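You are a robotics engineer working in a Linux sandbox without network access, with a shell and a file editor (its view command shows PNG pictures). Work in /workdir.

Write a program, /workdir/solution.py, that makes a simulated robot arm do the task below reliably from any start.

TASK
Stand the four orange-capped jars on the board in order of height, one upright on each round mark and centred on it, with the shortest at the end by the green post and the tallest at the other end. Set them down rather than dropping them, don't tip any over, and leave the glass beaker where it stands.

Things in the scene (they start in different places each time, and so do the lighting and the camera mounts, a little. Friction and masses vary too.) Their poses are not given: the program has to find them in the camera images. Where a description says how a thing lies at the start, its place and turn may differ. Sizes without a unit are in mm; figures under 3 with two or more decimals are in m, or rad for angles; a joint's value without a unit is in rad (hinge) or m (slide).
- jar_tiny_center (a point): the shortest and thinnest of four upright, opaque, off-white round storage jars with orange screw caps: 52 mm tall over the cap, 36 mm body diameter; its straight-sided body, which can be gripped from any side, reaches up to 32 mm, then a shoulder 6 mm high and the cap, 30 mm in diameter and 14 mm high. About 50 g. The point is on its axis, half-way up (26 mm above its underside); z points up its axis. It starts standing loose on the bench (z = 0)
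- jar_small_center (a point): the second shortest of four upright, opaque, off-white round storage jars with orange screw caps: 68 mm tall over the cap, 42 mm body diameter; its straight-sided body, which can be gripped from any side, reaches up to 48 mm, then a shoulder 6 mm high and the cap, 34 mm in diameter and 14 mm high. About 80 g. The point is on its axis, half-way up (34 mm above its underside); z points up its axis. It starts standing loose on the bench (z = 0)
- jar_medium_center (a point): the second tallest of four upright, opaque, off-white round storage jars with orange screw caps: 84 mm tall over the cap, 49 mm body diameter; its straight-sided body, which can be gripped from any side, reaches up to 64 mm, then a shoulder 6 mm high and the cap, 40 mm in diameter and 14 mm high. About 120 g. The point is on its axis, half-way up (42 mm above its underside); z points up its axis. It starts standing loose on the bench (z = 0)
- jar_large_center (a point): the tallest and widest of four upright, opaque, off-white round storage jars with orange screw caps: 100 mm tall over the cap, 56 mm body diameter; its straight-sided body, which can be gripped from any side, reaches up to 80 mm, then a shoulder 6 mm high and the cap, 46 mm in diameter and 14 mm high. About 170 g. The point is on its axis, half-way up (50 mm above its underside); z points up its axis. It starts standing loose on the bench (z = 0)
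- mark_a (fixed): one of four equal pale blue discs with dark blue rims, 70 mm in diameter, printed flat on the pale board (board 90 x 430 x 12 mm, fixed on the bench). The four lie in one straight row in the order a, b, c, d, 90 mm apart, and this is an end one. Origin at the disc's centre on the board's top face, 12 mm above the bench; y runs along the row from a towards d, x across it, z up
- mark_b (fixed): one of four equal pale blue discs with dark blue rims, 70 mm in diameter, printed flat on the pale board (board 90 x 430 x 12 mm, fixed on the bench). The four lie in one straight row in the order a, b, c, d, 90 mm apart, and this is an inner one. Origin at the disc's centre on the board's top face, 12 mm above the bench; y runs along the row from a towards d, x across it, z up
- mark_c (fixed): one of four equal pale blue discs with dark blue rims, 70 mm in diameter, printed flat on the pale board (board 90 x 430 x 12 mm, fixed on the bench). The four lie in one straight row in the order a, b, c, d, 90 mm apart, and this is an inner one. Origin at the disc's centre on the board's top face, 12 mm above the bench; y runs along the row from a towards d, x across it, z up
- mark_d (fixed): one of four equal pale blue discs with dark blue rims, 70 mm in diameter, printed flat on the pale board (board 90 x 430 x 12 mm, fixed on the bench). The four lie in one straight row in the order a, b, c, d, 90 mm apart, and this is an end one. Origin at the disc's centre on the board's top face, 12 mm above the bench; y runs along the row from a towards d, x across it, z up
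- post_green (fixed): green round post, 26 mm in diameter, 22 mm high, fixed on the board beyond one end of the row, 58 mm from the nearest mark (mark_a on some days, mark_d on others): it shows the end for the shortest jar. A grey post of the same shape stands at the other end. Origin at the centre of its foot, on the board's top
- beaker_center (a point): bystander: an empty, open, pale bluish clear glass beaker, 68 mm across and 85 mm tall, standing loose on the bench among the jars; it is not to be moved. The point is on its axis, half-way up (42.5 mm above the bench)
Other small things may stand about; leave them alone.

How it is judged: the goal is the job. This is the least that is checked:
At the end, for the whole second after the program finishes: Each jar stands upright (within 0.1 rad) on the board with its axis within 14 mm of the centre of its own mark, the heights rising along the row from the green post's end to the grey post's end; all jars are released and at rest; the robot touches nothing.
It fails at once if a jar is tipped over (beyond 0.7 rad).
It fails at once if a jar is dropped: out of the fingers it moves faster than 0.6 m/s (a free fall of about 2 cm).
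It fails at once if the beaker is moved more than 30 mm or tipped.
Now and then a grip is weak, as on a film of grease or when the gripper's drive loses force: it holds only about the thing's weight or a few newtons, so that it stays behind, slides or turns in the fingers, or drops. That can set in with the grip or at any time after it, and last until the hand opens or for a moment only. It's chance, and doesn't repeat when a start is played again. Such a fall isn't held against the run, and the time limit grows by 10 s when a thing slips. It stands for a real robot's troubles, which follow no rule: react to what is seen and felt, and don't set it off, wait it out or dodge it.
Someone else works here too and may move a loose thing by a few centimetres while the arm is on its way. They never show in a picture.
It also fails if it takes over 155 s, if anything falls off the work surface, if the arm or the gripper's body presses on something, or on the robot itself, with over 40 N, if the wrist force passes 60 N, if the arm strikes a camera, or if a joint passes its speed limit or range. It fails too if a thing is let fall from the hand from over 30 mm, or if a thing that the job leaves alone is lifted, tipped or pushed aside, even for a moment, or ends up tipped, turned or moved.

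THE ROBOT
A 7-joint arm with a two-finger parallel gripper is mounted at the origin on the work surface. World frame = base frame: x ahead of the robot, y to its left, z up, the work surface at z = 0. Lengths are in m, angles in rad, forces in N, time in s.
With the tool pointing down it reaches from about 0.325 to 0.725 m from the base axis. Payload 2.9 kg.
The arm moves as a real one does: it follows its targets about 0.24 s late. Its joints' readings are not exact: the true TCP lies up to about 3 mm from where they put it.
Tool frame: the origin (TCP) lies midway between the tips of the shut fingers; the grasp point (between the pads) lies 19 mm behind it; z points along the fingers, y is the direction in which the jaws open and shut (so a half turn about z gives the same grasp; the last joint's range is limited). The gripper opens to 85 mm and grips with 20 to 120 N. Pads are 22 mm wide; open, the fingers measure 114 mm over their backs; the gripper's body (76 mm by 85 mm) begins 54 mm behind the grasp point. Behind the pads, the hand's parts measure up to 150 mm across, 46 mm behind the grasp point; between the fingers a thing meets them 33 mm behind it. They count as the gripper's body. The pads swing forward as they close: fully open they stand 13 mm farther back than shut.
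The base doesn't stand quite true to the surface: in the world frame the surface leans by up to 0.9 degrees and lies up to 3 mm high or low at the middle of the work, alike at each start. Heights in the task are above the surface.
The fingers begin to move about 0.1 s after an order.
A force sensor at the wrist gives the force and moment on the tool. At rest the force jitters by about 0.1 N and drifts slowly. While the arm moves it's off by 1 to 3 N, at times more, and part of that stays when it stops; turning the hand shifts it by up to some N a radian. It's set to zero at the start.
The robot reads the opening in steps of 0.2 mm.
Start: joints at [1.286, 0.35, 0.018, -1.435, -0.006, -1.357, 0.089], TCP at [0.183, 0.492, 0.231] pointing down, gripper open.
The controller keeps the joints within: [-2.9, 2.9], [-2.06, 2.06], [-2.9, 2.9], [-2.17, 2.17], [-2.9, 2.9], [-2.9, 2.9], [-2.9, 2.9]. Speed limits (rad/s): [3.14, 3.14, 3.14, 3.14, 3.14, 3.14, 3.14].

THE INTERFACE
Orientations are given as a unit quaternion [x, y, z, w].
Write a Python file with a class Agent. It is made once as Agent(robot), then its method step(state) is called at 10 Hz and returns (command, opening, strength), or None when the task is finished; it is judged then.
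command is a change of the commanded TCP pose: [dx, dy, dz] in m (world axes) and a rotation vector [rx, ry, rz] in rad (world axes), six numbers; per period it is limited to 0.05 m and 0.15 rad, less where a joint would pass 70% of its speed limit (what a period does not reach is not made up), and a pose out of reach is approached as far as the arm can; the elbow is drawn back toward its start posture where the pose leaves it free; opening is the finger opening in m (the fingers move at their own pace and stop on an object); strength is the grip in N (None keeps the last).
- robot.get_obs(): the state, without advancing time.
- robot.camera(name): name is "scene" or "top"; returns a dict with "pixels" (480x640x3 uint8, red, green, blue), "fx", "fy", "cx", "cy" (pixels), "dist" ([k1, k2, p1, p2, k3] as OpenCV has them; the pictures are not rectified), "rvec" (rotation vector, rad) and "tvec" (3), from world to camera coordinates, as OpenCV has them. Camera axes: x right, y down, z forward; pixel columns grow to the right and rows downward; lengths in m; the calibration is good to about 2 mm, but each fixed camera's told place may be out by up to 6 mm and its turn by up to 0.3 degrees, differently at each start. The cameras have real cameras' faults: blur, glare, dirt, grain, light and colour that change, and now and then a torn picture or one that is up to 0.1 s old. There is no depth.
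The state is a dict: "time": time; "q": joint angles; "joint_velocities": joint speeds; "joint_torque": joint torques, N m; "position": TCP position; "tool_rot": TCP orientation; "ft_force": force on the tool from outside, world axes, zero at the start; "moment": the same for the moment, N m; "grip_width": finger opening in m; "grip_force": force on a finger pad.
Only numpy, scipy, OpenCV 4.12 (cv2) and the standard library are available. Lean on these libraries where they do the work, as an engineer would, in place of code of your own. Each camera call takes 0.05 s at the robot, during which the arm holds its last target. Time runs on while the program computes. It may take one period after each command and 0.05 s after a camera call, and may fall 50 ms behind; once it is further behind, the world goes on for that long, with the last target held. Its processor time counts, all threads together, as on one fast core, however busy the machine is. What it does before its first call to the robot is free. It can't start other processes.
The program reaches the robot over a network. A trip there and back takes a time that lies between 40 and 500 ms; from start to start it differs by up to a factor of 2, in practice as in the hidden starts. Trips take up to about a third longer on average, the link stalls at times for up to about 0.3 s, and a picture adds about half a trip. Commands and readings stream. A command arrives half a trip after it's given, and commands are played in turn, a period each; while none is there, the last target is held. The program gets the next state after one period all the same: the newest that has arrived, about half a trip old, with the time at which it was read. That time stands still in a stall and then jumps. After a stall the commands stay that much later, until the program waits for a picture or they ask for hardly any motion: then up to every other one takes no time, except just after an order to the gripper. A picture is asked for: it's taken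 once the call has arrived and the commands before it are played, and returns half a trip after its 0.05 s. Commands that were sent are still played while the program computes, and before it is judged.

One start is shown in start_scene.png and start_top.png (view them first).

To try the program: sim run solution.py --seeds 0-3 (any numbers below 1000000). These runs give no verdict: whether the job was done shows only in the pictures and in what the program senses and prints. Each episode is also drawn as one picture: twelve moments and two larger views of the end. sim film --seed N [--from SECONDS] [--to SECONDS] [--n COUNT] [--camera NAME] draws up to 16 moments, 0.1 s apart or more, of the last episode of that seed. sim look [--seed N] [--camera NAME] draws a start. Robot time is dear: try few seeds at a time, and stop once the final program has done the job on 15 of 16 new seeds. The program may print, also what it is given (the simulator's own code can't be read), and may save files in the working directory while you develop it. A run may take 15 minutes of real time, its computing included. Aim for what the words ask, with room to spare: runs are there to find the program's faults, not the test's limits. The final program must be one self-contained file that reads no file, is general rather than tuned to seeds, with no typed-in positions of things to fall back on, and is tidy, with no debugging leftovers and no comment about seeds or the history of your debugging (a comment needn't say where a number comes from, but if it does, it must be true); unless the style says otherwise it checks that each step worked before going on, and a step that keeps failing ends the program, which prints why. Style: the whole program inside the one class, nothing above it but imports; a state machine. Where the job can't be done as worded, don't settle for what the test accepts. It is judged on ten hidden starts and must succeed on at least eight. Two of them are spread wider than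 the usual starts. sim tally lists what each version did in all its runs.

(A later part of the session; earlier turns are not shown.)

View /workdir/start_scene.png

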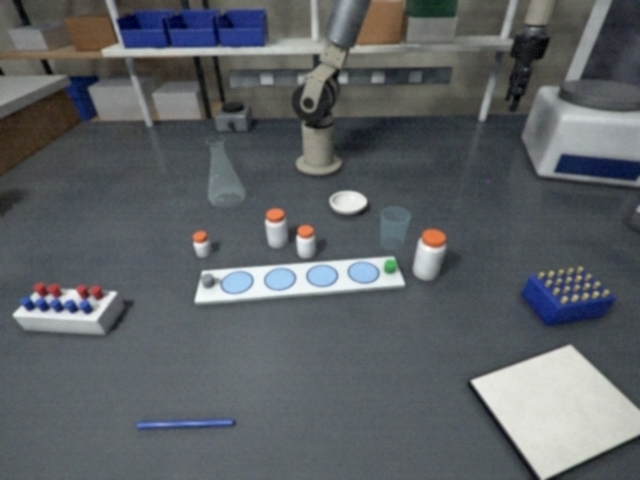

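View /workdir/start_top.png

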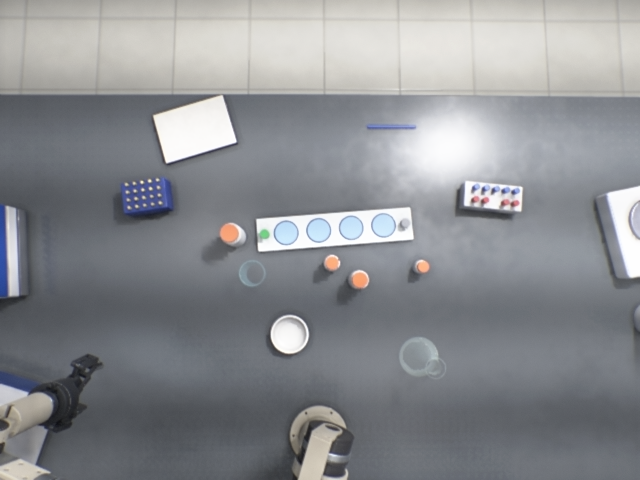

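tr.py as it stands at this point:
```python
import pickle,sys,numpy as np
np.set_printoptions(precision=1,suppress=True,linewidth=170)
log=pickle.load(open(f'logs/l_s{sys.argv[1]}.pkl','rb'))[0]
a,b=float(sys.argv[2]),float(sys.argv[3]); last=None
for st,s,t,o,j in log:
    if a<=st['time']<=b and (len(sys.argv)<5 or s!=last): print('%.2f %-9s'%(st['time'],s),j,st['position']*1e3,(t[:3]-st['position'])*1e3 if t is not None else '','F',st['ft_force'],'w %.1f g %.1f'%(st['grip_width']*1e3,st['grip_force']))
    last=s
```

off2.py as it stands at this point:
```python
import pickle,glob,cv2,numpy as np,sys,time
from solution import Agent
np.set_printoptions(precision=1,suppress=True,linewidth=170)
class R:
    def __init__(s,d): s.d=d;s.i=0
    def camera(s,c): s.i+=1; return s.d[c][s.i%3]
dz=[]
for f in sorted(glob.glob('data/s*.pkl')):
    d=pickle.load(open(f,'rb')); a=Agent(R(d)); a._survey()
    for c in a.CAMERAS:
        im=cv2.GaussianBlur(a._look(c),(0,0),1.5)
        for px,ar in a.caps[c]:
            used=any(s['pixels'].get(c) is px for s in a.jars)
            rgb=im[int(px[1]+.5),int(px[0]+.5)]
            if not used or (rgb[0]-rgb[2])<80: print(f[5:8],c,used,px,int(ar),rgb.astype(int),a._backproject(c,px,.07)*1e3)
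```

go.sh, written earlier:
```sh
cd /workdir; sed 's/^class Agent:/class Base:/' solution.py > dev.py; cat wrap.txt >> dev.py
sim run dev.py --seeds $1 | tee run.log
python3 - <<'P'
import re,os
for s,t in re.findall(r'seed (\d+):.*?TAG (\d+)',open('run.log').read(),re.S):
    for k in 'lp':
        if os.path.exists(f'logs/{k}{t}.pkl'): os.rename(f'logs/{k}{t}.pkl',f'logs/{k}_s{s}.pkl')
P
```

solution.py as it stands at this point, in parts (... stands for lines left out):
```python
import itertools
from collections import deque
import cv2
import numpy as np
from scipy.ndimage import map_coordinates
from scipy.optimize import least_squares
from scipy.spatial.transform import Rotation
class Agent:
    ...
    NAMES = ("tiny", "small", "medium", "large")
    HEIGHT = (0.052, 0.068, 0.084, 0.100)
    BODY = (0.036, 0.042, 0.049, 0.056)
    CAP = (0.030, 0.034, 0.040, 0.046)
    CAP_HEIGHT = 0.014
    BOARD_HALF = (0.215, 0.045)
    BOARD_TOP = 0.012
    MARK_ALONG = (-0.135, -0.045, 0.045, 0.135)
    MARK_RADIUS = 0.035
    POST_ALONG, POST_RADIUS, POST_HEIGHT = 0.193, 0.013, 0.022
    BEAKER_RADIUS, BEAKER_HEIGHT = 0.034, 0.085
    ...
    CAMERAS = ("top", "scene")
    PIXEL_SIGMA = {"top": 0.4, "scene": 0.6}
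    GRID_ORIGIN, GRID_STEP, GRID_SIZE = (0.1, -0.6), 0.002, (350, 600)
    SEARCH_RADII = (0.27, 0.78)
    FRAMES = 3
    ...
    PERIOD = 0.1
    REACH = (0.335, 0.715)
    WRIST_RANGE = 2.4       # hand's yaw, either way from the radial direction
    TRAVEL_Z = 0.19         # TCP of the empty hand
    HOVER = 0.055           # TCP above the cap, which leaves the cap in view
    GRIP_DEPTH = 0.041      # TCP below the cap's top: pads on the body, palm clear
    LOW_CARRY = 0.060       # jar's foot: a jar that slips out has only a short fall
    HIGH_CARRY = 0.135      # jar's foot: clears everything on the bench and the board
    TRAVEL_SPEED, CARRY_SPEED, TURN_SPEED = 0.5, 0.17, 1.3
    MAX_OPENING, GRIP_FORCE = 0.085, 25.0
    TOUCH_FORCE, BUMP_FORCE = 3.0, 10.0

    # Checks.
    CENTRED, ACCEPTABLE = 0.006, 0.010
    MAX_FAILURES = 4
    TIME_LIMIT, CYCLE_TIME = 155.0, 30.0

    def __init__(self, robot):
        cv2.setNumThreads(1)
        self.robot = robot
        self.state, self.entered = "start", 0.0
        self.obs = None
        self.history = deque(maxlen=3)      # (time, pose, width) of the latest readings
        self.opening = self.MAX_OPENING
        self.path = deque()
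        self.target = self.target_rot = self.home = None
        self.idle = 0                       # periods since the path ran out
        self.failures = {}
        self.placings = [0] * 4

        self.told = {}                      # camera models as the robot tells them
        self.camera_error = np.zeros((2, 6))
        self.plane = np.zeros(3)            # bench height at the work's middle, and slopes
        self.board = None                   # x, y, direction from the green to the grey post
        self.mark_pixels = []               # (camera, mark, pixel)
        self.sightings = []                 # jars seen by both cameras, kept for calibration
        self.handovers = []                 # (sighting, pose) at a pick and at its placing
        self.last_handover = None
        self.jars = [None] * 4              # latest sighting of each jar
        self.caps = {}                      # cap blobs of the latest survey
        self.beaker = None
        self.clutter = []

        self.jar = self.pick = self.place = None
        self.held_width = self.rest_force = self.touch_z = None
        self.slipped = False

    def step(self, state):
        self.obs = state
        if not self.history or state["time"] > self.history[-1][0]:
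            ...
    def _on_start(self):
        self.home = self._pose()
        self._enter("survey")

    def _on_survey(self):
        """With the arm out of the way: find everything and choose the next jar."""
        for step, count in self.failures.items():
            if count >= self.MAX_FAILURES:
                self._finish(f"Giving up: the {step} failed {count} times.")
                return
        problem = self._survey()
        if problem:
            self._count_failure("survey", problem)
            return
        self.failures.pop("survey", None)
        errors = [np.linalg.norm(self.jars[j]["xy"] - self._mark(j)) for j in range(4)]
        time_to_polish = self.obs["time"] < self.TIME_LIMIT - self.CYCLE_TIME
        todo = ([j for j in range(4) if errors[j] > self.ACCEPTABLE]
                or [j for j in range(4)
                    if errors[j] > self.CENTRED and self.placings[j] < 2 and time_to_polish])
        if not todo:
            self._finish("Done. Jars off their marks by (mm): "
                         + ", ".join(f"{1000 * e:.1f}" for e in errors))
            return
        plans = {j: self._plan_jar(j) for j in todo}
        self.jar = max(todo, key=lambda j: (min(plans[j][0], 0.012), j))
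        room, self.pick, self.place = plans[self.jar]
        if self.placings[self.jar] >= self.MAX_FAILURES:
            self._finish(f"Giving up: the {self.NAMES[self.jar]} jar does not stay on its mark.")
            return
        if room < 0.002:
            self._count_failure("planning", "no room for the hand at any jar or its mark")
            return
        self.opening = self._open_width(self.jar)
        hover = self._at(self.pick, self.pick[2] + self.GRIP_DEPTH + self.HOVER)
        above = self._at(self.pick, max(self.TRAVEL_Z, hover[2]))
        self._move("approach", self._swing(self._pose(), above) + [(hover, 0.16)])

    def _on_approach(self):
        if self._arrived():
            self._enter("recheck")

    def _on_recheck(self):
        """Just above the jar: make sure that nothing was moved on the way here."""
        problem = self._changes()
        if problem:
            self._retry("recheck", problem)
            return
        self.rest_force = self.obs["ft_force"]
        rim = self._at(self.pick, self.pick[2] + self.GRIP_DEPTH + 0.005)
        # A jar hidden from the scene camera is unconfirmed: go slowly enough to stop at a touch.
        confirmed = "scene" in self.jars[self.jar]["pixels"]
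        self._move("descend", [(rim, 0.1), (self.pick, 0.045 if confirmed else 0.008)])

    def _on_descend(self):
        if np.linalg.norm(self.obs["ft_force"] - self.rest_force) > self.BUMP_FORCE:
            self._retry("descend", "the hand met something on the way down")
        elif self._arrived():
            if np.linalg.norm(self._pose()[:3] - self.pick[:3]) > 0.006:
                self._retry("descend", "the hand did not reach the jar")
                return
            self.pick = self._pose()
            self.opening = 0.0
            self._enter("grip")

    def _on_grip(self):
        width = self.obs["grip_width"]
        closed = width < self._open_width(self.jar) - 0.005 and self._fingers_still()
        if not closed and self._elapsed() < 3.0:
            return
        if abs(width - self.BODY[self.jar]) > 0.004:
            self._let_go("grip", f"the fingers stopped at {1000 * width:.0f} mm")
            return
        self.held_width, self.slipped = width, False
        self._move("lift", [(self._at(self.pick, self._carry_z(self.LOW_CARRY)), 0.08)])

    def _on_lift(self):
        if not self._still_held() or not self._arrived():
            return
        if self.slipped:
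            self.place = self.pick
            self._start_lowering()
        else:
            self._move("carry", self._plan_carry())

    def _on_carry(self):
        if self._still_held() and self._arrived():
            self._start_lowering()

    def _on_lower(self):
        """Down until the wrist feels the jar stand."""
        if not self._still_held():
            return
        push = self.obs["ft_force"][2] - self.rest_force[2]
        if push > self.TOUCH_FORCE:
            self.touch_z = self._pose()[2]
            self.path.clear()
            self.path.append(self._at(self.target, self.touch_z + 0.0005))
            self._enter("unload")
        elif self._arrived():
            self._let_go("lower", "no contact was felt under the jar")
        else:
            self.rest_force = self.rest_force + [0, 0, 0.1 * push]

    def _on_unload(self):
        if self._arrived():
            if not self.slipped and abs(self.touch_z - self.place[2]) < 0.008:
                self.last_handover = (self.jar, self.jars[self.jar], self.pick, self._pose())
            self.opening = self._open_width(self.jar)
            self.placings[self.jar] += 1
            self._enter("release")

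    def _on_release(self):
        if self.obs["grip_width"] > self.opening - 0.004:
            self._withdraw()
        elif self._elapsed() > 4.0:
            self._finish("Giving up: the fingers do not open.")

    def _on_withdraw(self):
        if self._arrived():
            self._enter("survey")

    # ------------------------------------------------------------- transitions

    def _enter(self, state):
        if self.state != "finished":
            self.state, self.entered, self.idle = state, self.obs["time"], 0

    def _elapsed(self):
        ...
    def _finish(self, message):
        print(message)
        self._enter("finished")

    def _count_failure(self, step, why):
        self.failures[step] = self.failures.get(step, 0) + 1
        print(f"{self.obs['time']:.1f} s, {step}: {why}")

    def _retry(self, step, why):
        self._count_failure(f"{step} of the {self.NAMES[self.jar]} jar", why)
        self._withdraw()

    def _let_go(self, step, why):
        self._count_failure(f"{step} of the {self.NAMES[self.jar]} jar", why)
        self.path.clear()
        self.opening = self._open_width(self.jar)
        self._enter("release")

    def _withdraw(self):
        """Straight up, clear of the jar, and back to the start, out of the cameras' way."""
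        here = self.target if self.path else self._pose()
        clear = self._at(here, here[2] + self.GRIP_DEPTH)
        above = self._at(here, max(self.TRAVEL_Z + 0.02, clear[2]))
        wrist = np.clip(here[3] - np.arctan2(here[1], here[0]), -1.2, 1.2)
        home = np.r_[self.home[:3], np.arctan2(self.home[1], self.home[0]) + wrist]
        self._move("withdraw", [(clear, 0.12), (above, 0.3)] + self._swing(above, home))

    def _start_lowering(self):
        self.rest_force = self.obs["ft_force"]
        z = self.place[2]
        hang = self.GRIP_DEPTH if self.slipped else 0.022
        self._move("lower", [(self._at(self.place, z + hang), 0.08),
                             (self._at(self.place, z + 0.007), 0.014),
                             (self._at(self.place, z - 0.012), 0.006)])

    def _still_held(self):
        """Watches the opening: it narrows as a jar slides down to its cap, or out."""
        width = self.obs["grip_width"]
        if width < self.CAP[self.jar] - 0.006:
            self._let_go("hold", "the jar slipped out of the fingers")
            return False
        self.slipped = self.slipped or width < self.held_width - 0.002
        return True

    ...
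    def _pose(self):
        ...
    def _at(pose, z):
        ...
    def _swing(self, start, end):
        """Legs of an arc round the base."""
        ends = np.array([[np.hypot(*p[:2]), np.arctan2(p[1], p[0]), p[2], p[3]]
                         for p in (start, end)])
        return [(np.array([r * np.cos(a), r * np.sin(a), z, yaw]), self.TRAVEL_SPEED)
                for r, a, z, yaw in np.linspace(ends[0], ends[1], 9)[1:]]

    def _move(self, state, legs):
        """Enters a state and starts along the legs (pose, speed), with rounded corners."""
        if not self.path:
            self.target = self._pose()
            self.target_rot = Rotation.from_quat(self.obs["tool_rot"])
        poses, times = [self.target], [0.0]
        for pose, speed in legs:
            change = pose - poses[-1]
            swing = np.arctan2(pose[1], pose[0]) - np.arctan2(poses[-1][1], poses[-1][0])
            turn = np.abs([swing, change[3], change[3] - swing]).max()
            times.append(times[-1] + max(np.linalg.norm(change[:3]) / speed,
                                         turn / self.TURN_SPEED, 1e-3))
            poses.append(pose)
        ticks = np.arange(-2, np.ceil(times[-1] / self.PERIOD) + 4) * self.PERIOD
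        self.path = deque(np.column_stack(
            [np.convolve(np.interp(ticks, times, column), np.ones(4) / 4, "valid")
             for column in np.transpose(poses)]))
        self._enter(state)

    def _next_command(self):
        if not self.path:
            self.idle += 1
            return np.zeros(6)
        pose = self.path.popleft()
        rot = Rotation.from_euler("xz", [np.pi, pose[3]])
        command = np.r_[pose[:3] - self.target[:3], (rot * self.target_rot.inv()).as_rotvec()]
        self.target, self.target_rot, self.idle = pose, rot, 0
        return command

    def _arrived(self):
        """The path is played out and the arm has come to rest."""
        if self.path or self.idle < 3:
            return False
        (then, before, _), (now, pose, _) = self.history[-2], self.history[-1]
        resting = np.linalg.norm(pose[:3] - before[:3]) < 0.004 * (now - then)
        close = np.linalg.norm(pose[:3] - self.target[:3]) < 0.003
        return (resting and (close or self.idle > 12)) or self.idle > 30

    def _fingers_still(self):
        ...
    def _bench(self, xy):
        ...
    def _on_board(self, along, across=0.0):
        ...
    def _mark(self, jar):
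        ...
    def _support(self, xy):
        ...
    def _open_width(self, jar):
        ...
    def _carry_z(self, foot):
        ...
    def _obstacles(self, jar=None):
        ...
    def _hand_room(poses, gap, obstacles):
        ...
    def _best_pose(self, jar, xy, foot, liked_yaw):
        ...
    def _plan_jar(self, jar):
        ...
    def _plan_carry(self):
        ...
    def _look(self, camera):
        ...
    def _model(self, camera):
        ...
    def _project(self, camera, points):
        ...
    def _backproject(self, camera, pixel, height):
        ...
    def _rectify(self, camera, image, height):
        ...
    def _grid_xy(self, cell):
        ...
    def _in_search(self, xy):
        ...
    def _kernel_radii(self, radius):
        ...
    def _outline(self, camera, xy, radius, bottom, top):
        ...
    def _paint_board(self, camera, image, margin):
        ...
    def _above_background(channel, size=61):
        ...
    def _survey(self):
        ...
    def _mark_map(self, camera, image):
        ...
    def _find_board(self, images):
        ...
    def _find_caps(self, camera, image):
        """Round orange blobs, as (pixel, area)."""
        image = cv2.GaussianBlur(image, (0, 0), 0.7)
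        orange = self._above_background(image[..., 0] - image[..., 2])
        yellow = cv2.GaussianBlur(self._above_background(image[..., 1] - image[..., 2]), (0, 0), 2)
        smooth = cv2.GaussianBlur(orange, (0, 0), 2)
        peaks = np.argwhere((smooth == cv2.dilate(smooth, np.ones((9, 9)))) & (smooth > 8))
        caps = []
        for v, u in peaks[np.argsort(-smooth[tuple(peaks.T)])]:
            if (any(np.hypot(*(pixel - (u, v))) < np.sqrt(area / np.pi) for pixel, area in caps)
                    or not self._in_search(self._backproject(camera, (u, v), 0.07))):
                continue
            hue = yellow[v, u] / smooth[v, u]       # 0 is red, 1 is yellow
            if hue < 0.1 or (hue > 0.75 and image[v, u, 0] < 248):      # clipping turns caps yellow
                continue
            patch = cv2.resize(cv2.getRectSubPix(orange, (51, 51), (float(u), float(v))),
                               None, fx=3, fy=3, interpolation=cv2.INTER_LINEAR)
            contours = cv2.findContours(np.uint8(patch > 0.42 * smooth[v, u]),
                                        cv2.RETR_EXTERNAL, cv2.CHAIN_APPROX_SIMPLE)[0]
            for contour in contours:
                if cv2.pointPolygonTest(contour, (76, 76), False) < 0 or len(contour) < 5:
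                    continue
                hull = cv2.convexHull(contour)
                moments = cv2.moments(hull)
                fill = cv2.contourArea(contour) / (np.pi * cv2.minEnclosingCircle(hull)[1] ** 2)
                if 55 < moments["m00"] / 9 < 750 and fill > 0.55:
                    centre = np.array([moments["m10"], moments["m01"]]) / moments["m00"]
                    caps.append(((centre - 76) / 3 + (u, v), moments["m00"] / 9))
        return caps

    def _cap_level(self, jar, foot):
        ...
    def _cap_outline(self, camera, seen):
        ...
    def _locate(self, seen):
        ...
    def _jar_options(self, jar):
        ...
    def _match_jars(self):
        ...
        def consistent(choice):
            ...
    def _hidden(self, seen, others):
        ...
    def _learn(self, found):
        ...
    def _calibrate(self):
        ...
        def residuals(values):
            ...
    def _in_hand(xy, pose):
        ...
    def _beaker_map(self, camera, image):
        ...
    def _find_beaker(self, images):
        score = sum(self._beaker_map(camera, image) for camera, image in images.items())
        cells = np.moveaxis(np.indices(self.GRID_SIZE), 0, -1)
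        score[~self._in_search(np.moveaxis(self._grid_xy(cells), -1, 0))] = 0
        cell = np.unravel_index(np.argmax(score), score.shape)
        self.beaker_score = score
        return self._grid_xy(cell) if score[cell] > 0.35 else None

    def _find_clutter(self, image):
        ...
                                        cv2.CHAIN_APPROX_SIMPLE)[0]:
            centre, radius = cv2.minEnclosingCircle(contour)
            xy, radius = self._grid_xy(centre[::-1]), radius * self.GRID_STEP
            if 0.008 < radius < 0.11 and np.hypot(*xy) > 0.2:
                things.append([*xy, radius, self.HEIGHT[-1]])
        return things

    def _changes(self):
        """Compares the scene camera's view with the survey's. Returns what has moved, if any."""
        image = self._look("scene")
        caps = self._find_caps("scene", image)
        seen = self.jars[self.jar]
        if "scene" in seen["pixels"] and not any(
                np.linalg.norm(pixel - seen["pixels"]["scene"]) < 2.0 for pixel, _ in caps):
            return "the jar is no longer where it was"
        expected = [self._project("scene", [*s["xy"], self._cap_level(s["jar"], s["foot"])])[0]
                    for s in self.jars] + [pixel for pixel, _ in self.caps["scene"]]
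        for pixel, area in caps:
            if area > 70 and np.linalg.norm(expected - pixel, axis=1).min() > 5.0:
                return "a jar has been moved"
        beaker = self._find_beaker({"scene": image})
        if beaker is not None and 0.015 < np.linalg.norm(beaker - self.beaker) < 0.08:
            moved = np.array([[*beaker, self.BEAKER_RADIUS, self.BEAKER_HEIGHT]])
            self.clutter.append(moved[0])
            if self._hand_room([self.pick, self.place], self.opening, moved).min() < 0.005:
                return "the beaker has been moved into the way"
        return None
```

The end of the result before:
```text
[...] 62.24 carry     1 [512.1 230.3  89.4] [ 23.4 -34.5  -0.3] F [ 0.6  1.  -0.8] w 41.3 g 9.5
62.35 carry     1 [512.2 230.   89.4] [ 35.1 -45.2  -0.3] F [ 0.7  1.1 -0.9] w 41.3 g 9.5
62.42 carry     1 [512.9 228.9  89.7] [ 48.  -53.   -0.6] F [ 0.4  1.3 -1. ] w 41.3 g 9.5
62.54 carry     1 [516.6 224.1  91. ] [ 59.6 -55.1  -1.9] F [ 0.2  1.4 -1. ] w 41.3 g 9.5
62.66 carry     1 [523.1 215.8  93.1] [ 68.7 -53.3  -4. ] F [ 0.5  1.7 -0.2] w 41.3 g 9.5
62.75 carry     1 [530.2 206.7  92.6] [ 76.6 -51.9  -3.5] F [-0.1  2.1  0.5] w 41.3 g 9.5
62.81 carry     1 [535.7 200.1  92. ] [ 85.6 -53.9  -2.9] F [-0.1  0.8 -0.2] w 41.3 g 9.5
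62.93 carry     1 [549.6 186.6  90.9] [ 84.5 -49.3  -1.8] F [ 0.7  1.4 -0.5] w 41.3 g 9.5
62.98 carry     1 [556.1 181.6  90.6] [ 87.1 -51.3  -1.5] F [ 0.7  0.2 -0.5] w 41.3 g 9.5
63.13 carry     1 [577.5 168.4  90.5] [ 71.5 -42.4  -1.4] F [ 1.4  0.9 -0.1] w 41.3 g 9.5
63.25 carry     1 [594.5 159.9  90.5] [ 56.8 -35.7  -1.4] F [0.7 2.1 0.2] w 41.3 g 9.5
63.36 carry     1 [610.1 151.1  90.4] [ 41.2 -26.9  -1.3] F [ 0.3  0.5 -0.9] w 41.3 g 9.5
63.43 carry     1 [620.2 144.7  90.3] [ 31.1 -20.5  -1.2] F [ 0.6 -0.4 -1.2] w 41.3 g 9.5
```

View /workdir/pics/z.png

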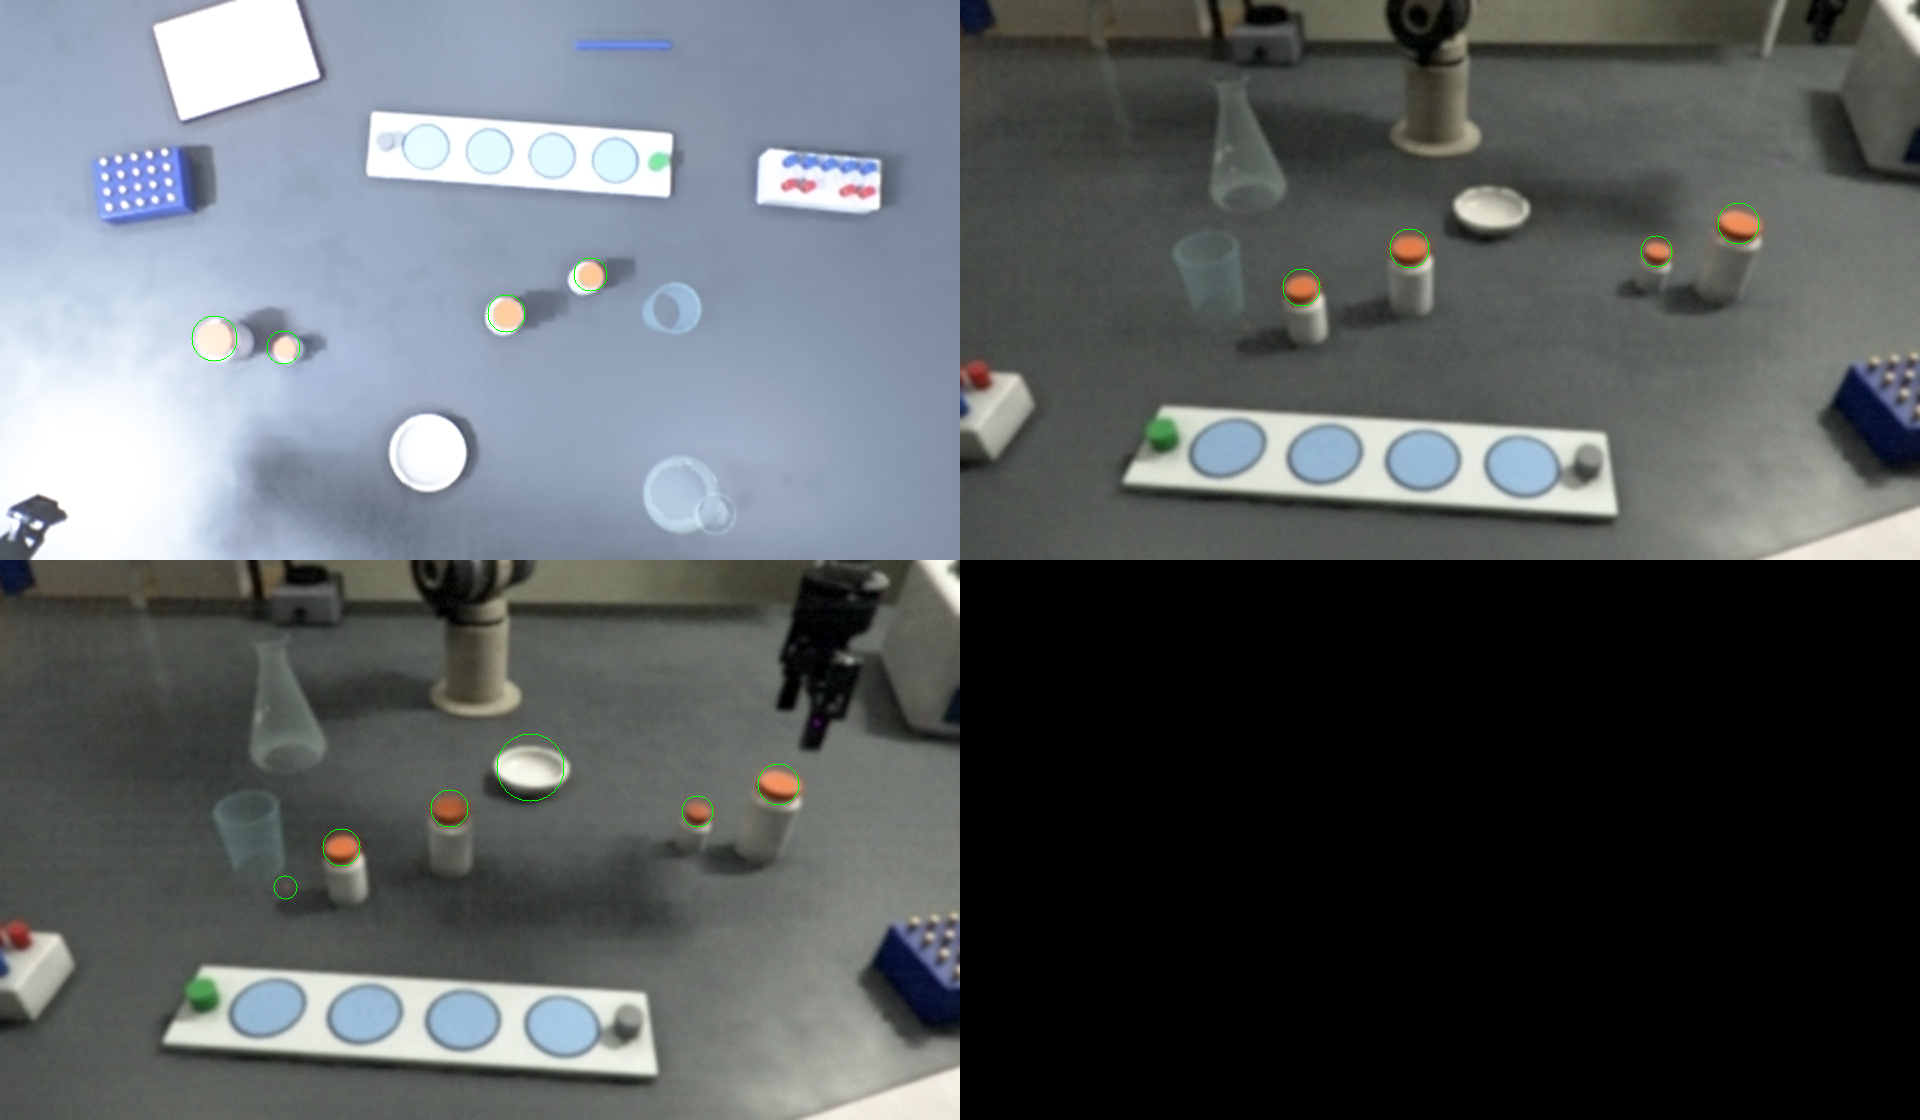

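```bash
cd /workdir; python3 tr.py 4 65.5 70.5 | awk 'NR%2==0'; cat > weak.py <<'E'
import pickle,glob,numpy as np,sys
for f in sorted(glob.glob('logs/l_s*.pkl')):
    if len(sys.argv)>1 and int(f[8:-4])<int(sys.argv[1]): continue
    log=pickle.load(open(f,'rb'))[0]
    w=[(round(st['time'],1),s,j,round(st['grip_force'],1),round(st['grip_width']*1e3,1)) for st,s,t,o,j in log if s in('lift','carry','lower') and st['grip_force']<20]
    if w: print(f,len(w),w[0],w[len(w)//2],w[-1])
E
python3 weak.py
```

```text
65.64 lower     1 [651.  124.2  66.6] [  0.3   0.  -13. ] F [ 0.8  0.8 -1.3] w 41.3 g 9.7
65.83 lower     1 [651.  124.2  60.7] [  0.3   0.  -10. ] F [ 0.7  1.3 -0.6] w 41.3 g 9.7
66.05 lower     1 [651.  124.2  56.6] [ 0.3  0.  -8.5] F [ 0.6  1.1 -0.6] w 41.3 g 9.7
66.25 lower     1 [651.  124.2  53.6] [ 0.3  0.  -7.3] F [ 0.8  1.1 -0.6] w 41.3 g 9.7
66.44 lower     1 [651.  124.2  50.9] [ 0.3  0.  -5.8] F [ 0.8  1.1 -0.4] w 41.3 g 9.7
66.63 lower     1 [650.9 124.2  48.5] [ 0.4  0.  -4.6] F [ 0.5  1.1 -0.6] w 41.3 g 9.7
66.85 lower     1 [650.9 124.2  46.5] [ 0.4  0.  -3.8] F [ 0.6  1.1 -0.6] w 41.3 g 9.7
67.03 lower     1 [650.9 124.2  45.3] [ 0.3  0.  -3.8] F [ 0.7  0.8 -0.7] w 41.3 g 9.7
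67.20 lower     1 [650.9 124.2  44.2] [ 0.3  0.  -4. ] F [ 0.7  1.  -0.6] w 41.3 g 9.7
67.45 lower     1 [650.9 124.2  42.7] [ 0.3  0.  -3.6] F [ 0.6  1.2 -0.8] w 41.3 g 9.7
67.64 lower     1 [650.9 124.2  41.5] [ 0.4  0.  -3.7] F [ 0.7  1.2 -0.5] w 41.3 g 9.7
67.84 lower     1 [650.9 124.2  40.3] [ 0.4  0.  -3.7] F [ 0.5  1.2 -0.7] w 41.3 g 9.7
68.05 lower     1 [651.  124.1  39.5] [ 0.3  0.1 -4. ] F [0.6 1.  0.9] w 41.3 g 10.0
68.20 lower     1 [651.  124.   38.4] [ 0.3  0.1 -4.2] F [0.4 0.8 0.9] w 41.3 g 10.4
68.46 lower     1 [651.  124.1  36.7] [ 0.3  0.1 -3.7] F [0.5 0.9 1.4] w 41.3 g 11.0
68.64 lower     1 [650.9 124.2  35.5] [ 0.3  0.  -3.7] F [0.6 1.1 1.3] w 41.3 g 9.7
68.84 lower     1 [650.9 124.2  34.3] [ 0.4 -0.  -3.7] F [0.5 1.1 1.1] w 41.3 g 9.7
69.04 lower     1 [650.9 124.2  33.1] [ 0.4 -0.  -3.7] F [0.5 0.9 1.4] w 41.5 g 9.7
69.25 lower     1 [651.  124.2  32.1] [ 0.3  0.  -3.6] F [0.4 1.2 1.3] w 40.9 g 28.5
69.45 unload    1 [651.2 124.2  32. ] [ 0.1 -0.   0.5] F [-0.   1.2  7.3] w 40.9 g 29.3
69.66 unload    1 [651.7 124.   31.9] [-0.4  0.1  0.6] F [-0.9  1.2 11. ] w 40.9 g 29.7
69.86 release   1 [651.8 124.   31.9] [-0.5  0.1  0.6] F [-1.1  1.  11.5] w 40.9 g 29.7
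70.05 release   1 [651.8 124.   31.9] [-0.5  0.1  0.6] F [-0.6  1.  11.5] w 40.9 g 29.8
70.24 release   1 [650.9 124.3  31. ] [ 0.4 -0.1  1.6] F [0.7 1.1 0.8] w 59.1 g 0.0
70.42 withdraw  1 [650.2 124.1  30.6] [0. 0. 3.] F [ 0.5  0.9 -0.3] w 77.9 g 0.0
logs/l_s4.pkl 91 (60.1, 'lift', 1, 10.3, 41.3) (64.6, 'lower', 1, 9.7, 41.3) (69.2, 'lower', 1, 9.7, 41.5)
```

```bash
cd /workdir; python3 tr.py 3 54 75 s; python3 - <<'E'
s=open('solution.py').read()
def rep(a,b):
    global s
    assert s.count(a)==1,a
    s=s.replace(a,b)
def between(a,b,new):
    global s
    i=s.index(a); j=s.index(b,i); s=s[:i]+new+s[j:]
rep('''        self.home = self._pose()
        self._enter("survey")
''','''        self.home = self.target = self._pose()
        if self._arrived():
            self._enter("survey")
''')
between('''        problem = self._changes()''','''    def _on_descend''','''        confirmed, moved = self._changes()
        seen = self.jars[self.jar]
        doubted = self.doubted is not None and np.linalg.norm(seen["xy"] - self.doubted) < 0.005
        if not confirmed and "scene" in seen["pixels"] and not doubted:
            self.doubted = seen["xy"]
            self._retry("recheck", "the jar is not seen where it was")
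            return
        if moved and self._hand_room([self.pick, self.place], self.opening,
                                     np.array(moved)).min() < 0.008:
            self._retry("recheck", "something has been moved into the way")
            return
        self.clutter += moved
        self.rest_force = self.obs["ft_force"]
        rim = self._at(self.pick, self.pick[2] + self.GRIP_DEPTH + 0.005)
        # Onto a jar that can't be seen from here, go slowly enough to stop at a touch.
        self._move("descend", [(rim, 0.1), (self.pick, 0.045 if confirmed else 0.008)])

''')
between('''    def _on_lift''','''    def _on_release''','''    def _on_lift(self):
        if not self._still_held():
            return
        if self.slipped or self.obs["grip_force"] < 0.6 * self.GRIP_FORCE:
            self._count_jar_failure("lift", "the grip is weak, so the jar is set back")
            self.place = self.pick
            self._start_lowering()
        elif self._arrived():
            self._move("carry", self._plan_carry())

    def _on_carry(self):
        if self._still_held() and self._arrived():
            self.placings[self.jar] += 1
            self._start_lowering()

    def _on_lower(self):
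        """Down until the wrist feels the jar stand."""
        if not self._still_held():
            return
        z = self._pose()[2]
        push = self.obs["ft_force"][2] - self.rest_force[2]
        # A weakly held jar slides up at a light push, which counts only where contact is due.
        due = z < self.place[2] + 0.003 and self.target[2] < z
        self.light_touches = self.light_touches + 1 if due and push > self.LIGHT_FORCE else 0
        if push > self.TOUCH_FORCE or self.light_touches >= 3:
            self.touch_z = z
            self.path = deque([self._at(self.target, z)])
            self._enter("unload")
        elif self._arrived():
            self._let_go("set-down", "no contact was felt under the jar")
        elif not due:
            self.rest_force = self.rest_force + [0, 0, 0.1 * push]

    def _on_unload(self):
        """At rest: let go only if the jar is really borne."""
        if not self._still_held() or not self._arrived():
            return
        push = self.obs["ft_force"][2] - self.rest_force[2]
        if push < self.TOUCH_FORCE and self.touch_z > self.place[2] + 0.003:
            self._start_lowering()
            return
        if self.place is not self.pick and not self.slipped:
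            self.last_handover = (self.jar, self.jars[self.jar], self.pick, self._pose())
        self.opening = self._open_width(self.jar)
        self._enter("release")

''')
rep('''            self.state, self.entered, self.idle = state, self.obs["time"], 0
''','''            self.state, self.entered = state, self.obs["time"]
''')
rep('''        if self.state != "finished":
            self.state, self.entered''','''        self.state, self.entered''')
between('''    def _retry''','''    def _withdraw''','''    def _count_jar_failure(self, step, why):
        self._count_failure(f"{step} of the {self.NAMES[self.jar]} jar", why)

    def _retry(self, step, why):
        self._count_jar_failure(step, why)
        self._withdraw()

    def _let_go(self, step, why):
        self._count_jar_failure(step, why)
        self.opening = self._open_width(self.jar)
        self._enter("release")

''')
rep("here = self.target if self.path else self._pose()","here = self._pose() if self._arrived() else self.target")
between('''        self.rest_force = self.obs["ft_force"]
        z = self.place[2]''','''    def _still_held''','''        """Quickly to where a jar that has slid down may touch, then ever more slowly."""
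        if self._arrived():
            self.rest_force = self.obs["ft_force"]
        self.light_touches = 0
        hang = self.GRIP_DEPTH if self.slipped else 0.022
        legs = [(self._at(self.place, self.place[2] + above), speed)
                for above, speed in ((hang, 0.08), (0.007, 0.012), (-0.012, 0.006))]
        self._move("lower", [leg for leg in legs if leg[0][2] < self.target[2]] or legs[-1:])

''')
rep('''            self._let_go("hold", "the jar slipped out of the fingers")
''','''            self.opening = self._open_width(self.jar)
            self._retry("hold", "the jar slipped out of the fingers")
''')
rep('''        if not self.path:
            self.target = self._pose()
''','''        if self._arrived():
            self.target = self._pose()
''')
rep("if self.path or self.idle < 3:","if self.path or self.idle < 3 or len(self.history) < 2:")
rep("TOUCH_FORCE, BUMP_FORCE = 3.0, 10.0","LIGHT_FORCE, TOUCH_FORCE, BUMP_FORCE = 0.9, 3.0, 8.0")
rep('''        self.slipped = False

''','''        self.slipped = False
        self.light_touches = 0
        self.doubted = None                 # where a recheck last missed its jar

''')
rep('''        caps = []
        for v, u in peaks[np.argsort(-smooth[tuple(peaks.T)])]:
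            if (any''','''        caps, faintest = [], 0
        for v, u in peaks[np.argsort(-smooth[tuple(peaks.T)])]:
            if smooth[v, u] < faintest and image[v, u, 0] < 248:
                continue
            if (any''')
rep('''moments["m00"] / 9))
        return caps''','''moments["m00"] / 9))
                    faintest = max(faintest, 0.15 * smooth[v, u])
        return caps''')
i=s.index('    def _changes')
s=s[:i]+'''    def _changes(self):
        """From the scene camera: whether the chosen jar is still in its place, and the
        cylinders of things that stand elsewhere than at the survey."""
        image = self._look("scene")
        caps = self._find_caps("scene", image)
        before = [seen["pixels"].get("scene", self._cap_outline("scene", seen).mean(axis=(0, 1)))
                  for seen in self.jars]
        stayed = [any(np.linalg.norm(pixel - old) < 2.5 for pixel, _ in caps) for old in before]
        new = [(pixel, area) for pixel, area in caps
               if all(np.linalg.norm(pixel - old) > 2.5 for old, _ in self.caps["scene"])]
        moved = []
        for (jar, seen), (pixel, area) in itertools.product(enumerate(self.jars), new):
            xy = self._backproject("scene", pixel, self._cap_level(jar, seen["foot"]))
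            ratio = area / cv2.contourArea(self._cap_outline("scene", seen))
            if not stayed[jar] and 0.012 < np.linalg.norm(xy - seen["xy"]) < 0.08 and 0.6 < ratio < 1.5:
                moved.append([*xy, self.BODY[jar] / 2, seen["foot"] + self.HEIGHT[jar]])
        beaker = self._find_beaker({"scene": image})
        if beaker is not None and 0.015 < np.linalg.norm(beaker - self.beaker) < 0.08:
            moved.append([*beaker, self.BEAKER_RADIUS, self.BEAKER_HEIGHT])
        return stayed[self.jar], moved
'''
rep("        self.beaker_score = score\n","")
open('solution.py','w').write(s)
w=open('wrap.txt').read()
w=w.replace("    def _plan_carry(s):","    def _changes(s):\n        r=super()._changes()\n        if not r[0] or r[1]: print('  %.1f changes'%s.obs['time'],r[0],np.array(r[1])*1e3)\n        return r\n    def _plan_carry(s):")
open('wrap.txt','w').write(w)
E
OMP_NUM_THREADS=1 python3 off2.py | grep False
```

```text
54.24 survey    2 [178.2 494.5 229.8] [ 2.2 -0.9 -1.6] F [ 0.1 -0.4  0.3] w 85.0 g 0.0
54.34 approach  1 [179.4 494.1 229.8] [11.6 -4.5 -0.9] F [ 0.5 -0.   0.2] w 85.0 g 0.0
58.86 recheck   1 [551.4  72.5 123.8] [-1.2 -0.7 -0.1] F [ 0.1  0.1 -0.1] w 77.9 g 0.0
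58.97 descend   1 [551.3  73.  123.6] [-0.1 -0.1 -2.5] F [ 0.  -0.2  0.1] w 77.9 g 0.0
62.26 grip      1 [550.5  70.2  28.2] [-0.3  1.6 -0.4] F [ 0.3 -0.2  0. ] w 77.9 g 0.0
62.93 lift      1 [550.8  70.1  28.1] [-0.  0.  2.] F [0.6 0.1 4.7] w 40.9 g 26.2
64.65 carry     1 [550.1  70.3  87.1] [-0.4 -4.   0.2] F [ 0.2 -0.  -0.8] w 40.9 g 25.7
67.46 lower     1 [669.3 -67.2  88.2] [-0.  -0.2 -2. ] F [ 0.3  0.  -0.9] w 40.9 g 25.7
71.16 unload    1 [668.4 -73.3  39.3] [0.4 3.1 0.5] F [-0.1  0.4  3.1] w 40.9 g 26.0
72.55 release   1 [668.7 -73.5  39.2] [0.1 3.3 0.6] F [ 0.2  0.4 10.6] w 40.9 g 26.6
73.15 withdraw  1 [666.9 -73.   37.8] [0. 0. 3.] F [-0.2  0.  -0.8] w 77.9 g 0.0
s11 top False [406.7 281.8] 637 [248 249 250] [ 390.3 -212.2]
```

```bash
cd /workdir; python3 - <<'E'
s=open('solution.py').read()
def rep(a,b):
    global s
    assert s.count(a)==1,a
    s=s.replace(a,b)
rep('''        if self._arrived():
            self.target = self._pose()
            self.target_rot = Rotation.from_quat(self.obs["tool_rot"])
''','')
rep('''    def _move(self, state, legs):''','''    def _resync(self):
        """With the arm well at rest, takes its own reading as the commanded pose."""
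        self.obs = self.robot.get_obs()
        self.target = self._pose()
        self.target_rot = Rotation.from_quat(self.obs["tool_rot"])

    def _move(self, state, legs):''')
rep('''        problem = self._survey()
''','''        problem = self._survey()
        self._resync()
''')
rep('''        confirmed, moved = self._changes()
''','''        confirmed, moved = self._changes()
        self._resync()
''')
rep('''        if self._still_held() and self._arrived():
            self.placings[self.jar] += 1
            self._start_lowering()
''','''        if not self._still_held() or not self._arrived():
            return
        if np.linalg.norm(self._pose()[:3] - self.target[:3]) > 0.006:
            self._count_jar_failure("carry", "the hand did not reach the mark")
            self._resync()
        self.placings[self.jar] += 1
        self._start_lowering()
''')
rep("        here = self._pose() if self._arrived() else self.target\n","        here = self.target\n")
rep('''            self.pick = self._pose()
''','')
rep("self.jars[self.jar], self.pick, self._pose())","self.jars[self.jar], self.gripped, self._pose())")
rep("self.held_width, self.slipped = width, False","self.gripped, self.held_width, self.slipped = self._pose(), width, False")
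rep("self.jar = self.pick = self.place = None","self.jar = self.pick = self.place = self.gripped = None")
open('solution.py','w').write(s)
E
time bash go.sh 5-12; python3 weak.py 5
```

```text
seed 5: ran (101.64 s, 0.75 s of it while the program computed)
  peaks (forces smoothed over 0.04 s; joint_speed as a share of its limit): {'wrist_N': 12.19, 'joint_speed': 0.4}
  printed:
    TAG 24229
      0.1 survey ts[-261.9  459.8] ts[-177.8  -42. ] ts[-236.9  -17.4] ts[-272.5  270.5] bk [ 458. -252.]
      19.1 set 3 dz 2.4 peak 11.5 rest 11.5 w 54.7/54.7 
      23.8 survey ts[-263.1  458.9] ts[-177.8  -42. ] ts[-236.8  -17.4] ts[ 1.3 -0.2] bk [ 456. -252.]
      42.0 set 2 dz -0.1 peak 12.6 rest 12.6 w 48.0/48.0 
      46.7 survey ts[-263.2  458.9] ts[-177.8  -42. ] ts[ 0.9 -0.8] ts[ 1.3 -0.2] bk [ 456. -252.]
      67.0 set 1 dz -1.4 peak 2.6 rest 1.6 w 41.1/41.3 
      72.2 survey ts[-263.2  458.8] ts[-1.7  0.2] ts[ 0.9 -0.8] ts[ 1.3 -0.2] bk [ 456. -252.]
      92.7 set 0 dz 1.3 peak 12.0 rest 12.0 w 34.8/34.8 
      98.0 survey ts[-0.8 -1.2] ts[-1.7  0.3] ts[ 0.9 -0.8] ts[ 1.3 -0.2] bk [ 458. -252.]
    Done. Jars off their marks by (mm): 1.5, 1.7, 1.2, 1.4
      plane [ 1.  -4.3  6.9] cam [ 0.2  0.1 -0.7 -0.3 -0.1 -1.4]
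seed 6: ran (104.07 s, 0.72 s of it while the program computed)
  peaks (forces smoothed over 0.04 s; joint_speed as a share of its limit): {'wrist_N': 14.34, 'joint_speed': 0.39}
  printed:
    TAG 24227
      0.3 survey ts[-86.4 125.7] ts[-109.4  151.6] ts[-125.  -401.8] ts[-247.1 -538.4] bk [410.  34.]
      6.5 changes True [[434.  32.  34.  85.]]
      21.7 set 3 dz 0.9 peak 14.0 rest 14.0 w 54.9/54.9 
      25.8 survey ts[-86.4 125.4] ts[-109.2  151.5] ts[-124.8 -401.7] ts[1.7 0. ] bk [410.  36.]
      31.8 changes True [[430.  32.  34.  85.]]
      46.3 set 2 dz 0.2 peak 14.3 rest 14.3 w 47.8/47.8 
      50.9 survey ts[-86.5 125.3] ts[-109.3  151.4] ts[ 0.6 -0.5] ts[1.8 0. ] bk [408.  36.]
      71.0 set 1 dz -1.7 peak 11.6 rest 11.6 w 40.9/40.9 HIGH
      75.8 survey ts[-86.5 125.5] t[ 1.7 -0.5] ts[ 0.4 -0.6] ts[1.8 0. ] bk [408.  36.]
      95.3 set 0 dz -2.1 peak 14.3 rest 14.3 w 34.8/34.8 
      100.5 survey ts[ 0.4 -1.7] t[ 1.8 -0.5] ts[ 0.7 -0.6] ts[1.9 0. ] bk [408.  36.]
    Done. Jars off their marks by (mm): 1.8, 1.9, 0.9, 1.9
      plane [0.9 1.3 0.3] cam [ 0.3  1.4 -0.9 -1.4  0.2 -1.2]
seed 7: ran (118.94 s, 0.92 s of it while the program computed)
  peaks (forces smoothed over 0.04 s; joint_speed as a share of its limit): {'wrist_N': 11.48, 'joint_speed': 0.39}
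  printed:
    TAG 24232
      0.3 survey ts[-258.8  390. ] ts[-209.5 -245.9] ts[-320.   353.3] ts[-103.2 -246.5] bk [422. -18.]
      18.2 set 3 dz -0.7 peak 13.1 rest 13.1 w 54.7/54.7 
      22.3 survey ts[-258.9  390.1] ts[-209.4 -245.8] ts[-320.1  353.6] ts[-1.7 -0.1] bk [424. -18.]
      41.9 set 2 dz -0.7 peak 10.3 rest 10.3 w 48.0/48.0 
      46.5 survey ts[-258.7  389.8] ts[-209.2 -245.8] ts[-2.1 -2.6] ts[-1.6 -0.1] bk [424. -18.]
    58.3 s, lift of the small jar: the grip is weak, so the jar is set back
    61.3 s, set-down of the small jar: no contact was felt under the jar
      66.6 survey ts[-258.7  389.8] ts[-210.1 -245.8] ts[-2.1 -2.6] ts[-1.6 -0.1] bk [424. -18.]
      85.0 set 1 dz -1.5 peak 11.2 rest 11.2 w 40.9/40.9 
      90.1 survey ts[-258.7  389.8] ts[-0.8 -1. ] ts[-2.1 -2.6] ts[-1.6 -0.1] bk [424. -18.]
      110.3 set 0 dz -1.3 peak 11.1 rest 11.0 w 34.8/34.8 
      115.8 survey ts[-0.5 -1. ] ts[-0.8 -1.1] ts[-2.1 -2.6] ts[-1.6 -0.1] bk [424. -18.]
    Done. Jars off their marks by (mm): 1.1, 1.4, 3.4, 1.6
      plane [0.4 0.3 3.7] cam [ 1.5  0.9 -0.5  1.2 -0.8 -0.4]
seed 8: ran (121.97 s, 0.87 s of it while the program computed)
  peaks (forces smoothed over 0.04 s; joint_speed as a share of its limit): {'wrist_N': 15.44, 'joint_speed': 0.36}; upsets: ['jar_tiny was moved 16 mm at 78.2 s']
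  printed:
    TAG 24230
      0.3 survey ts[-212.2   18.6] ts[-252.3  282.5] ts[-272.3 -304.1] ts[-226.3 -109.9] bk [430.  22.]
      20.0 set 3 dz -1.0 peak 14.3 rest 14.3 w 54.9/54.9 
      25.2 survey ts[-212.2   18.7] ts[-252.2  282.5] ts[-272.5 -304.5] ts[ 2.4 -1.4] bk [428.  22.]
    35.9 s, lift of the medium jar: the grip is weak, so the jar is set back
      38.8 set 2 dz -3.3 peak 1.5 rest -0.7 w 48.2/48.2 
      44.0 survey ts[-212.    18.8] ts[-252.3  282.6] ts[-274.3 -304.6] ts[ 2.1 -1.6] bk [428.  22.]
      65.8 set 2 dz -1.0 peak 14.9 rest 14.9 w 47.8/47.8 
      70.8 survey ts[-212.    18.8] ts[-252.2  282.8] ts[ 1.3 -1.5] ts[ 2.2 -1.5] bk [428.  22.]
      89.5 set 1 dz -1.0 peak 13.1 rest 13.1 w 40.9/40.9 
      94.3 survey ts[-202.9   31.5] ts[ 1.  -2.5] ts[ 1.3 -1.4] ts[ 2.2 -1.5] bk [428.  22.]
      113.6 set 0 dz -0.6 peak 15.5 rest 15.5 w 35.0/35.2 
      118.0 survey ts[ 0.6 -1.7] ts[ 0.9 -2.6] ts[ 1.3 -1.5] ts[ 2.4 -1.4] bk [428.  22.]
    Done. Jars off their marks by (mm): 1.8, 2.7, 2.0, 2.8
      plane [ 0.1 -1.3  2.9] cam [-1.   0.9 -3.  -1.9 -0.2  2.8]
seed 9: ran (102.02 s, 0.78 s of it while the program computed)
  peaks (forces smoothed over 0.04 s; joint_speed as a share of its limit): {'wrist_N': 12.32, 'joint_speed': 0.28}; upsets: ['jar_tiny was moved 22 mm at 34.9 s']
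  printed:
    TAG 2016
      0.3 survey ts[-133.9  -53.5] ts[-156.  -276.6] ts[-164.5  -62.5] ts[-325.7 -230.7] bk [462. 280.]
      21.8 set 3 dz -1.5 peak 12.9 rest 12.9 w 54.7/54.7 
      26.8 survey ts[-134.1  -53.3] ts[-156.3 -276.8] ts[-164.8  -62.6] ts[ 0.3 -1.5] bk [462. 278.]
      45.5 set 2 dz -1.7 peak 12.4 rest 12.3 w 48.0/48.0 
      50.7 survey ts[-152.9  -64.2] ts[-156.2 -276.6] ts[-1.  -0.6] ts[ 0.4 -1.5] bk [462. 280.]
      70.9 set 1 dz -3.1 peak 12.5 rest 12.4 w 40.9/40.9 
      75.8 survey ts[-153.1  -64.1] ts[ 0.8 -1. ] ts[-0.9 -0.5] ts[ 0.3 -1.5] bk [462. 278.]
      93.7 set 0 dz -1.1 peak 12.4 rest 12.4 w 35.0/35.0 
      98.6 survey ts[ 1.5 -0.4] ts[ 0.9 -0.8] ts[-0.8 -0.4] ts[ 0.5 -1.4] bk [462. 280.]
    Done. Jars off their marks by (mm): 1.5, 1.2, 0.9, 1.5
      plane [ 1.2 -1.7 10.1] cam [-3.   0.1 -2.7  4.   0.1 -0. ]
seed 10: ran (107.58 s, 0.56 s of it while the program computed)
  peaks (forces smoothed over 0.04 s; joint_speed as a share of its limit): {'wrist_N': 14.46, 'joint_speed': 0.42}
  printed:
    TAG 2068
      0.3 survey ts[-158.7  142.2] ts[-140.8 -115.8] ts[-113.7  215.4] ts[-200.9  499.3] bk [ 432. -268.]
      22.9 set 3 dz -0.3 peak 14.5 rest 14.5 w 54.9/54.9 
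      28.3 survey ts[-158.8  142.2] ts[-140.8 -115.8] ts[-114.   215.5] ts[ 0.7 -1.4] bk [ 432. -268.]
      47.5 set 2 dz 0.3 peak 13.6 rest 13.6 w 48.0/48.0 
      52.8 survey ts[-158.8  142.1] ts[-140.7 -115.8] ts[ 1.1 -1.6] ts[ 0.7 -1.4] bk [ 432. -268.]
      73.8 set 1 dz -0.5 peak 12.9 rest 12.9 w 40.9/40.9 
      78.8 survey ts[-158.7  142.1] ts[ 1.2 -1.4] ts[ 1.  -1.6] ts[ 0.6 -1.4] bk [ 432. -268.]
      98.9 set 0 dz -0.6 peak 12.8 rest 12.8 w 35.0/35.0 
      103.7 survey ts[ 0.6 -2.1] ts[ 1.2 -1.4] ts[ 1.1 -1.6] ts[ 0.6 -1.3] bk [ 432. -268.]
    Done. Jars off their marks by (mm): 2.2, 1.8, 1.9, 1.5
      plane [ 0.9 -0.5  4. ] cam [-0.1  1.7 -1.2 -0.1 -1.5 -0.7]
seed 11: ran (103.3 s, 0.74 s of it while the program computed)
  peaks (forces smoothed over 0.04 s; joint_speed as a share of its limit): {'wrist_N': 18.29, 'joint_speed': 0.26}
  printed:
    TAG 3847
      0.3 survey ts[-152.8 -374.9] ts[-105.2  422.9] ts[  7.7 259.3] ts[ -5.7 247.4] bk [ 574. -250.]
      18.7 set 3 dz -0.7 peak 18.3 rest 18.3 w 54.9/54.9 
      23.6 survey ts[-152.9 -374.6] ts[-104.   423.3] ts[  9.4 262. ] ts[ 1.3 -0.5] bk [ 572. -248.]
      42.5 set 2 dz -3.8 peak 2.7 rest 1.9 w 48.0/48.2 
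      47.5 survey ts[-153.4 -374.9] ts[-106.   423.7] ts[1.8 1. ] ts[-0.6 -0.6] bk [ 572. -250.]
      67.5 set 1 dz -1.6 peak 15.3 rest 15.3 w 41.1/41.1 
      72.5 survey ts[-152.8 -374.7] ts[-1.3 -0.2] ts[1.1 1. ] ts[ 1.9 -0.4] bk [ 572. -250.]
      94.6 set 0 dz 0.5 peak 13.2 rest 13.2 w 34.8/34.8 HIGH
      99.6 survey s[0.2 1. ] ts[-0.9 -0.2] ts[1.5 1. ] ts[ 1.7 -0.5] bk [ 572. -250.]
    Done. Jars off their marks by (mm): 1.0, 0.9, 1.8, 1.7
      plane [ 0.1 -3.3  0.5] cam [ 0.3 -1.2 -0.4  0.3  0.6  0.2]
seed 12: ran (120.83 s, 0.73 s of it while the program computed)
  peaks (forces smoothed over 0.04 s; joint_speed as a share of its limit): {'wrist_N': 17.41, 'joint_speed': 0.42}
  printed:
    TAG 3850
      0.3 survey ts[-189.3 -231.3] ts[-117.4  -45.8] ts[ -28.8 -413.9] ts[-124.1   37.6] bk [426. -20.]
      18.9 set 3 dz -0.4 peak 14.6 rest 14.6 w 54.7/54.7 
      23.1 survey ts[-189.2 -231.4] ts[-117.5  -45.8] ts[ -28.7 -414.1] ts[ 2.4 -0.4] bk [424. -20.]
      43.7 set 2 dz 1.1 peak 15.2 rest 15.2 w 47.8/47.8 
      48.1 survey ts[-189.2 -231.4] ts[-117.5  -45.7] ts[-0.3 -1.4] ts[ 2.4 -0.3] bk [424. -20.]
    58.6 s, lift of the small jar: the grip is weak, so the jar is set back
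    62.2 s, set-down of the small jar: no contact was felt under the jar
      67.0 survey ts[-189.2 -231.5] ts[-114.8  -43.2] ts[-0.4 -1.4] ts[ 2.3 -0.3] bk [424. -20.]
      88.0 set 1 dz -0.1 peak 16.3 rest 16.3 w 40.9/40.9 
      93.0 survey ts[-189.2 -231.5] ts[ 0.  -1.2] ts[-0.3 -1.4] ts[ 2.4 -0.3] bk [424. -20.]
      112.2 set 0 dz -0.9 peak 15.5 rest 15.5 w 35.0/35.0 
      117.4 survey ts[-1.  -2.2] ts[-0.  -1.2] ts[-0.3 -1.4] ts[ 2.4 -0.3] bk [424. -20.]
    Done. Jars off their marks by (mm): 2.4, 1.2, 1.4, 2.4
      plane [-0.9  1.2  0.3] cam [-0.4 -0.9 -0.5 -0.4  1.3  2.6]
seed 5 drawn, picture: /workdir/pics/film_26_5.png
seed 6 drawn, picture: /workdir/pics/film_26_6.png
seed 7 drawn, picture: /workdir/pics/film_26_7.png
seed 8 drawn, picture: /workdir/pics/film_26_8.png
seed 9 drawn, picture: /workdir/pics/film_26_9.png
seed 10 drawn, picture: /workdir/pics/film_26_10.png
seed 11 drawn, picture: /workdir/pics/film_26_11.png
seed 12 drawn, picture: /workdir/pics/film_26_12.png
8 run
logs/l_s11.pkl 89 (33.1, 'lift', 2, 18.5, 48.0) (37.5, 'carry', 2, 15.7, 48.2) (41.9, 'lower', 2, 16.3, 48.2)
logs/l_s12.pkl 36 (58.6, 'lower', 1, 3.1, 41.5) (60.4, 'lower', 1, 6.5, 41.5) (62.1, 'lower', 1, 6.4, 41.5)
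logs/l_s5.pkl 80 (58.5, 'lift', 1, 16.8, 41.5) (62.5, 'carry', 1, 15.7, 41.5) (66.3, 'lower', 1, 16.1, 41.5)
logs/l_s7.pkl 31 (58.2, 'lift', 1, 5.3, 41.9) (59.7, 'lower', 1, 5.9, 41.5) (61.2, 'lower', 1, 5.3, 41.5)
logs/l_s8.pkl 18 (35.8, 'lift', 2, 13.6, 48.2) (36.7, 'lower', 2, 12.8, 48.2) (37.5, 'lower', 2, 12.6, 48.2)

real	5m36.169s
user	0m0.069s
sys	0m0.017s
```

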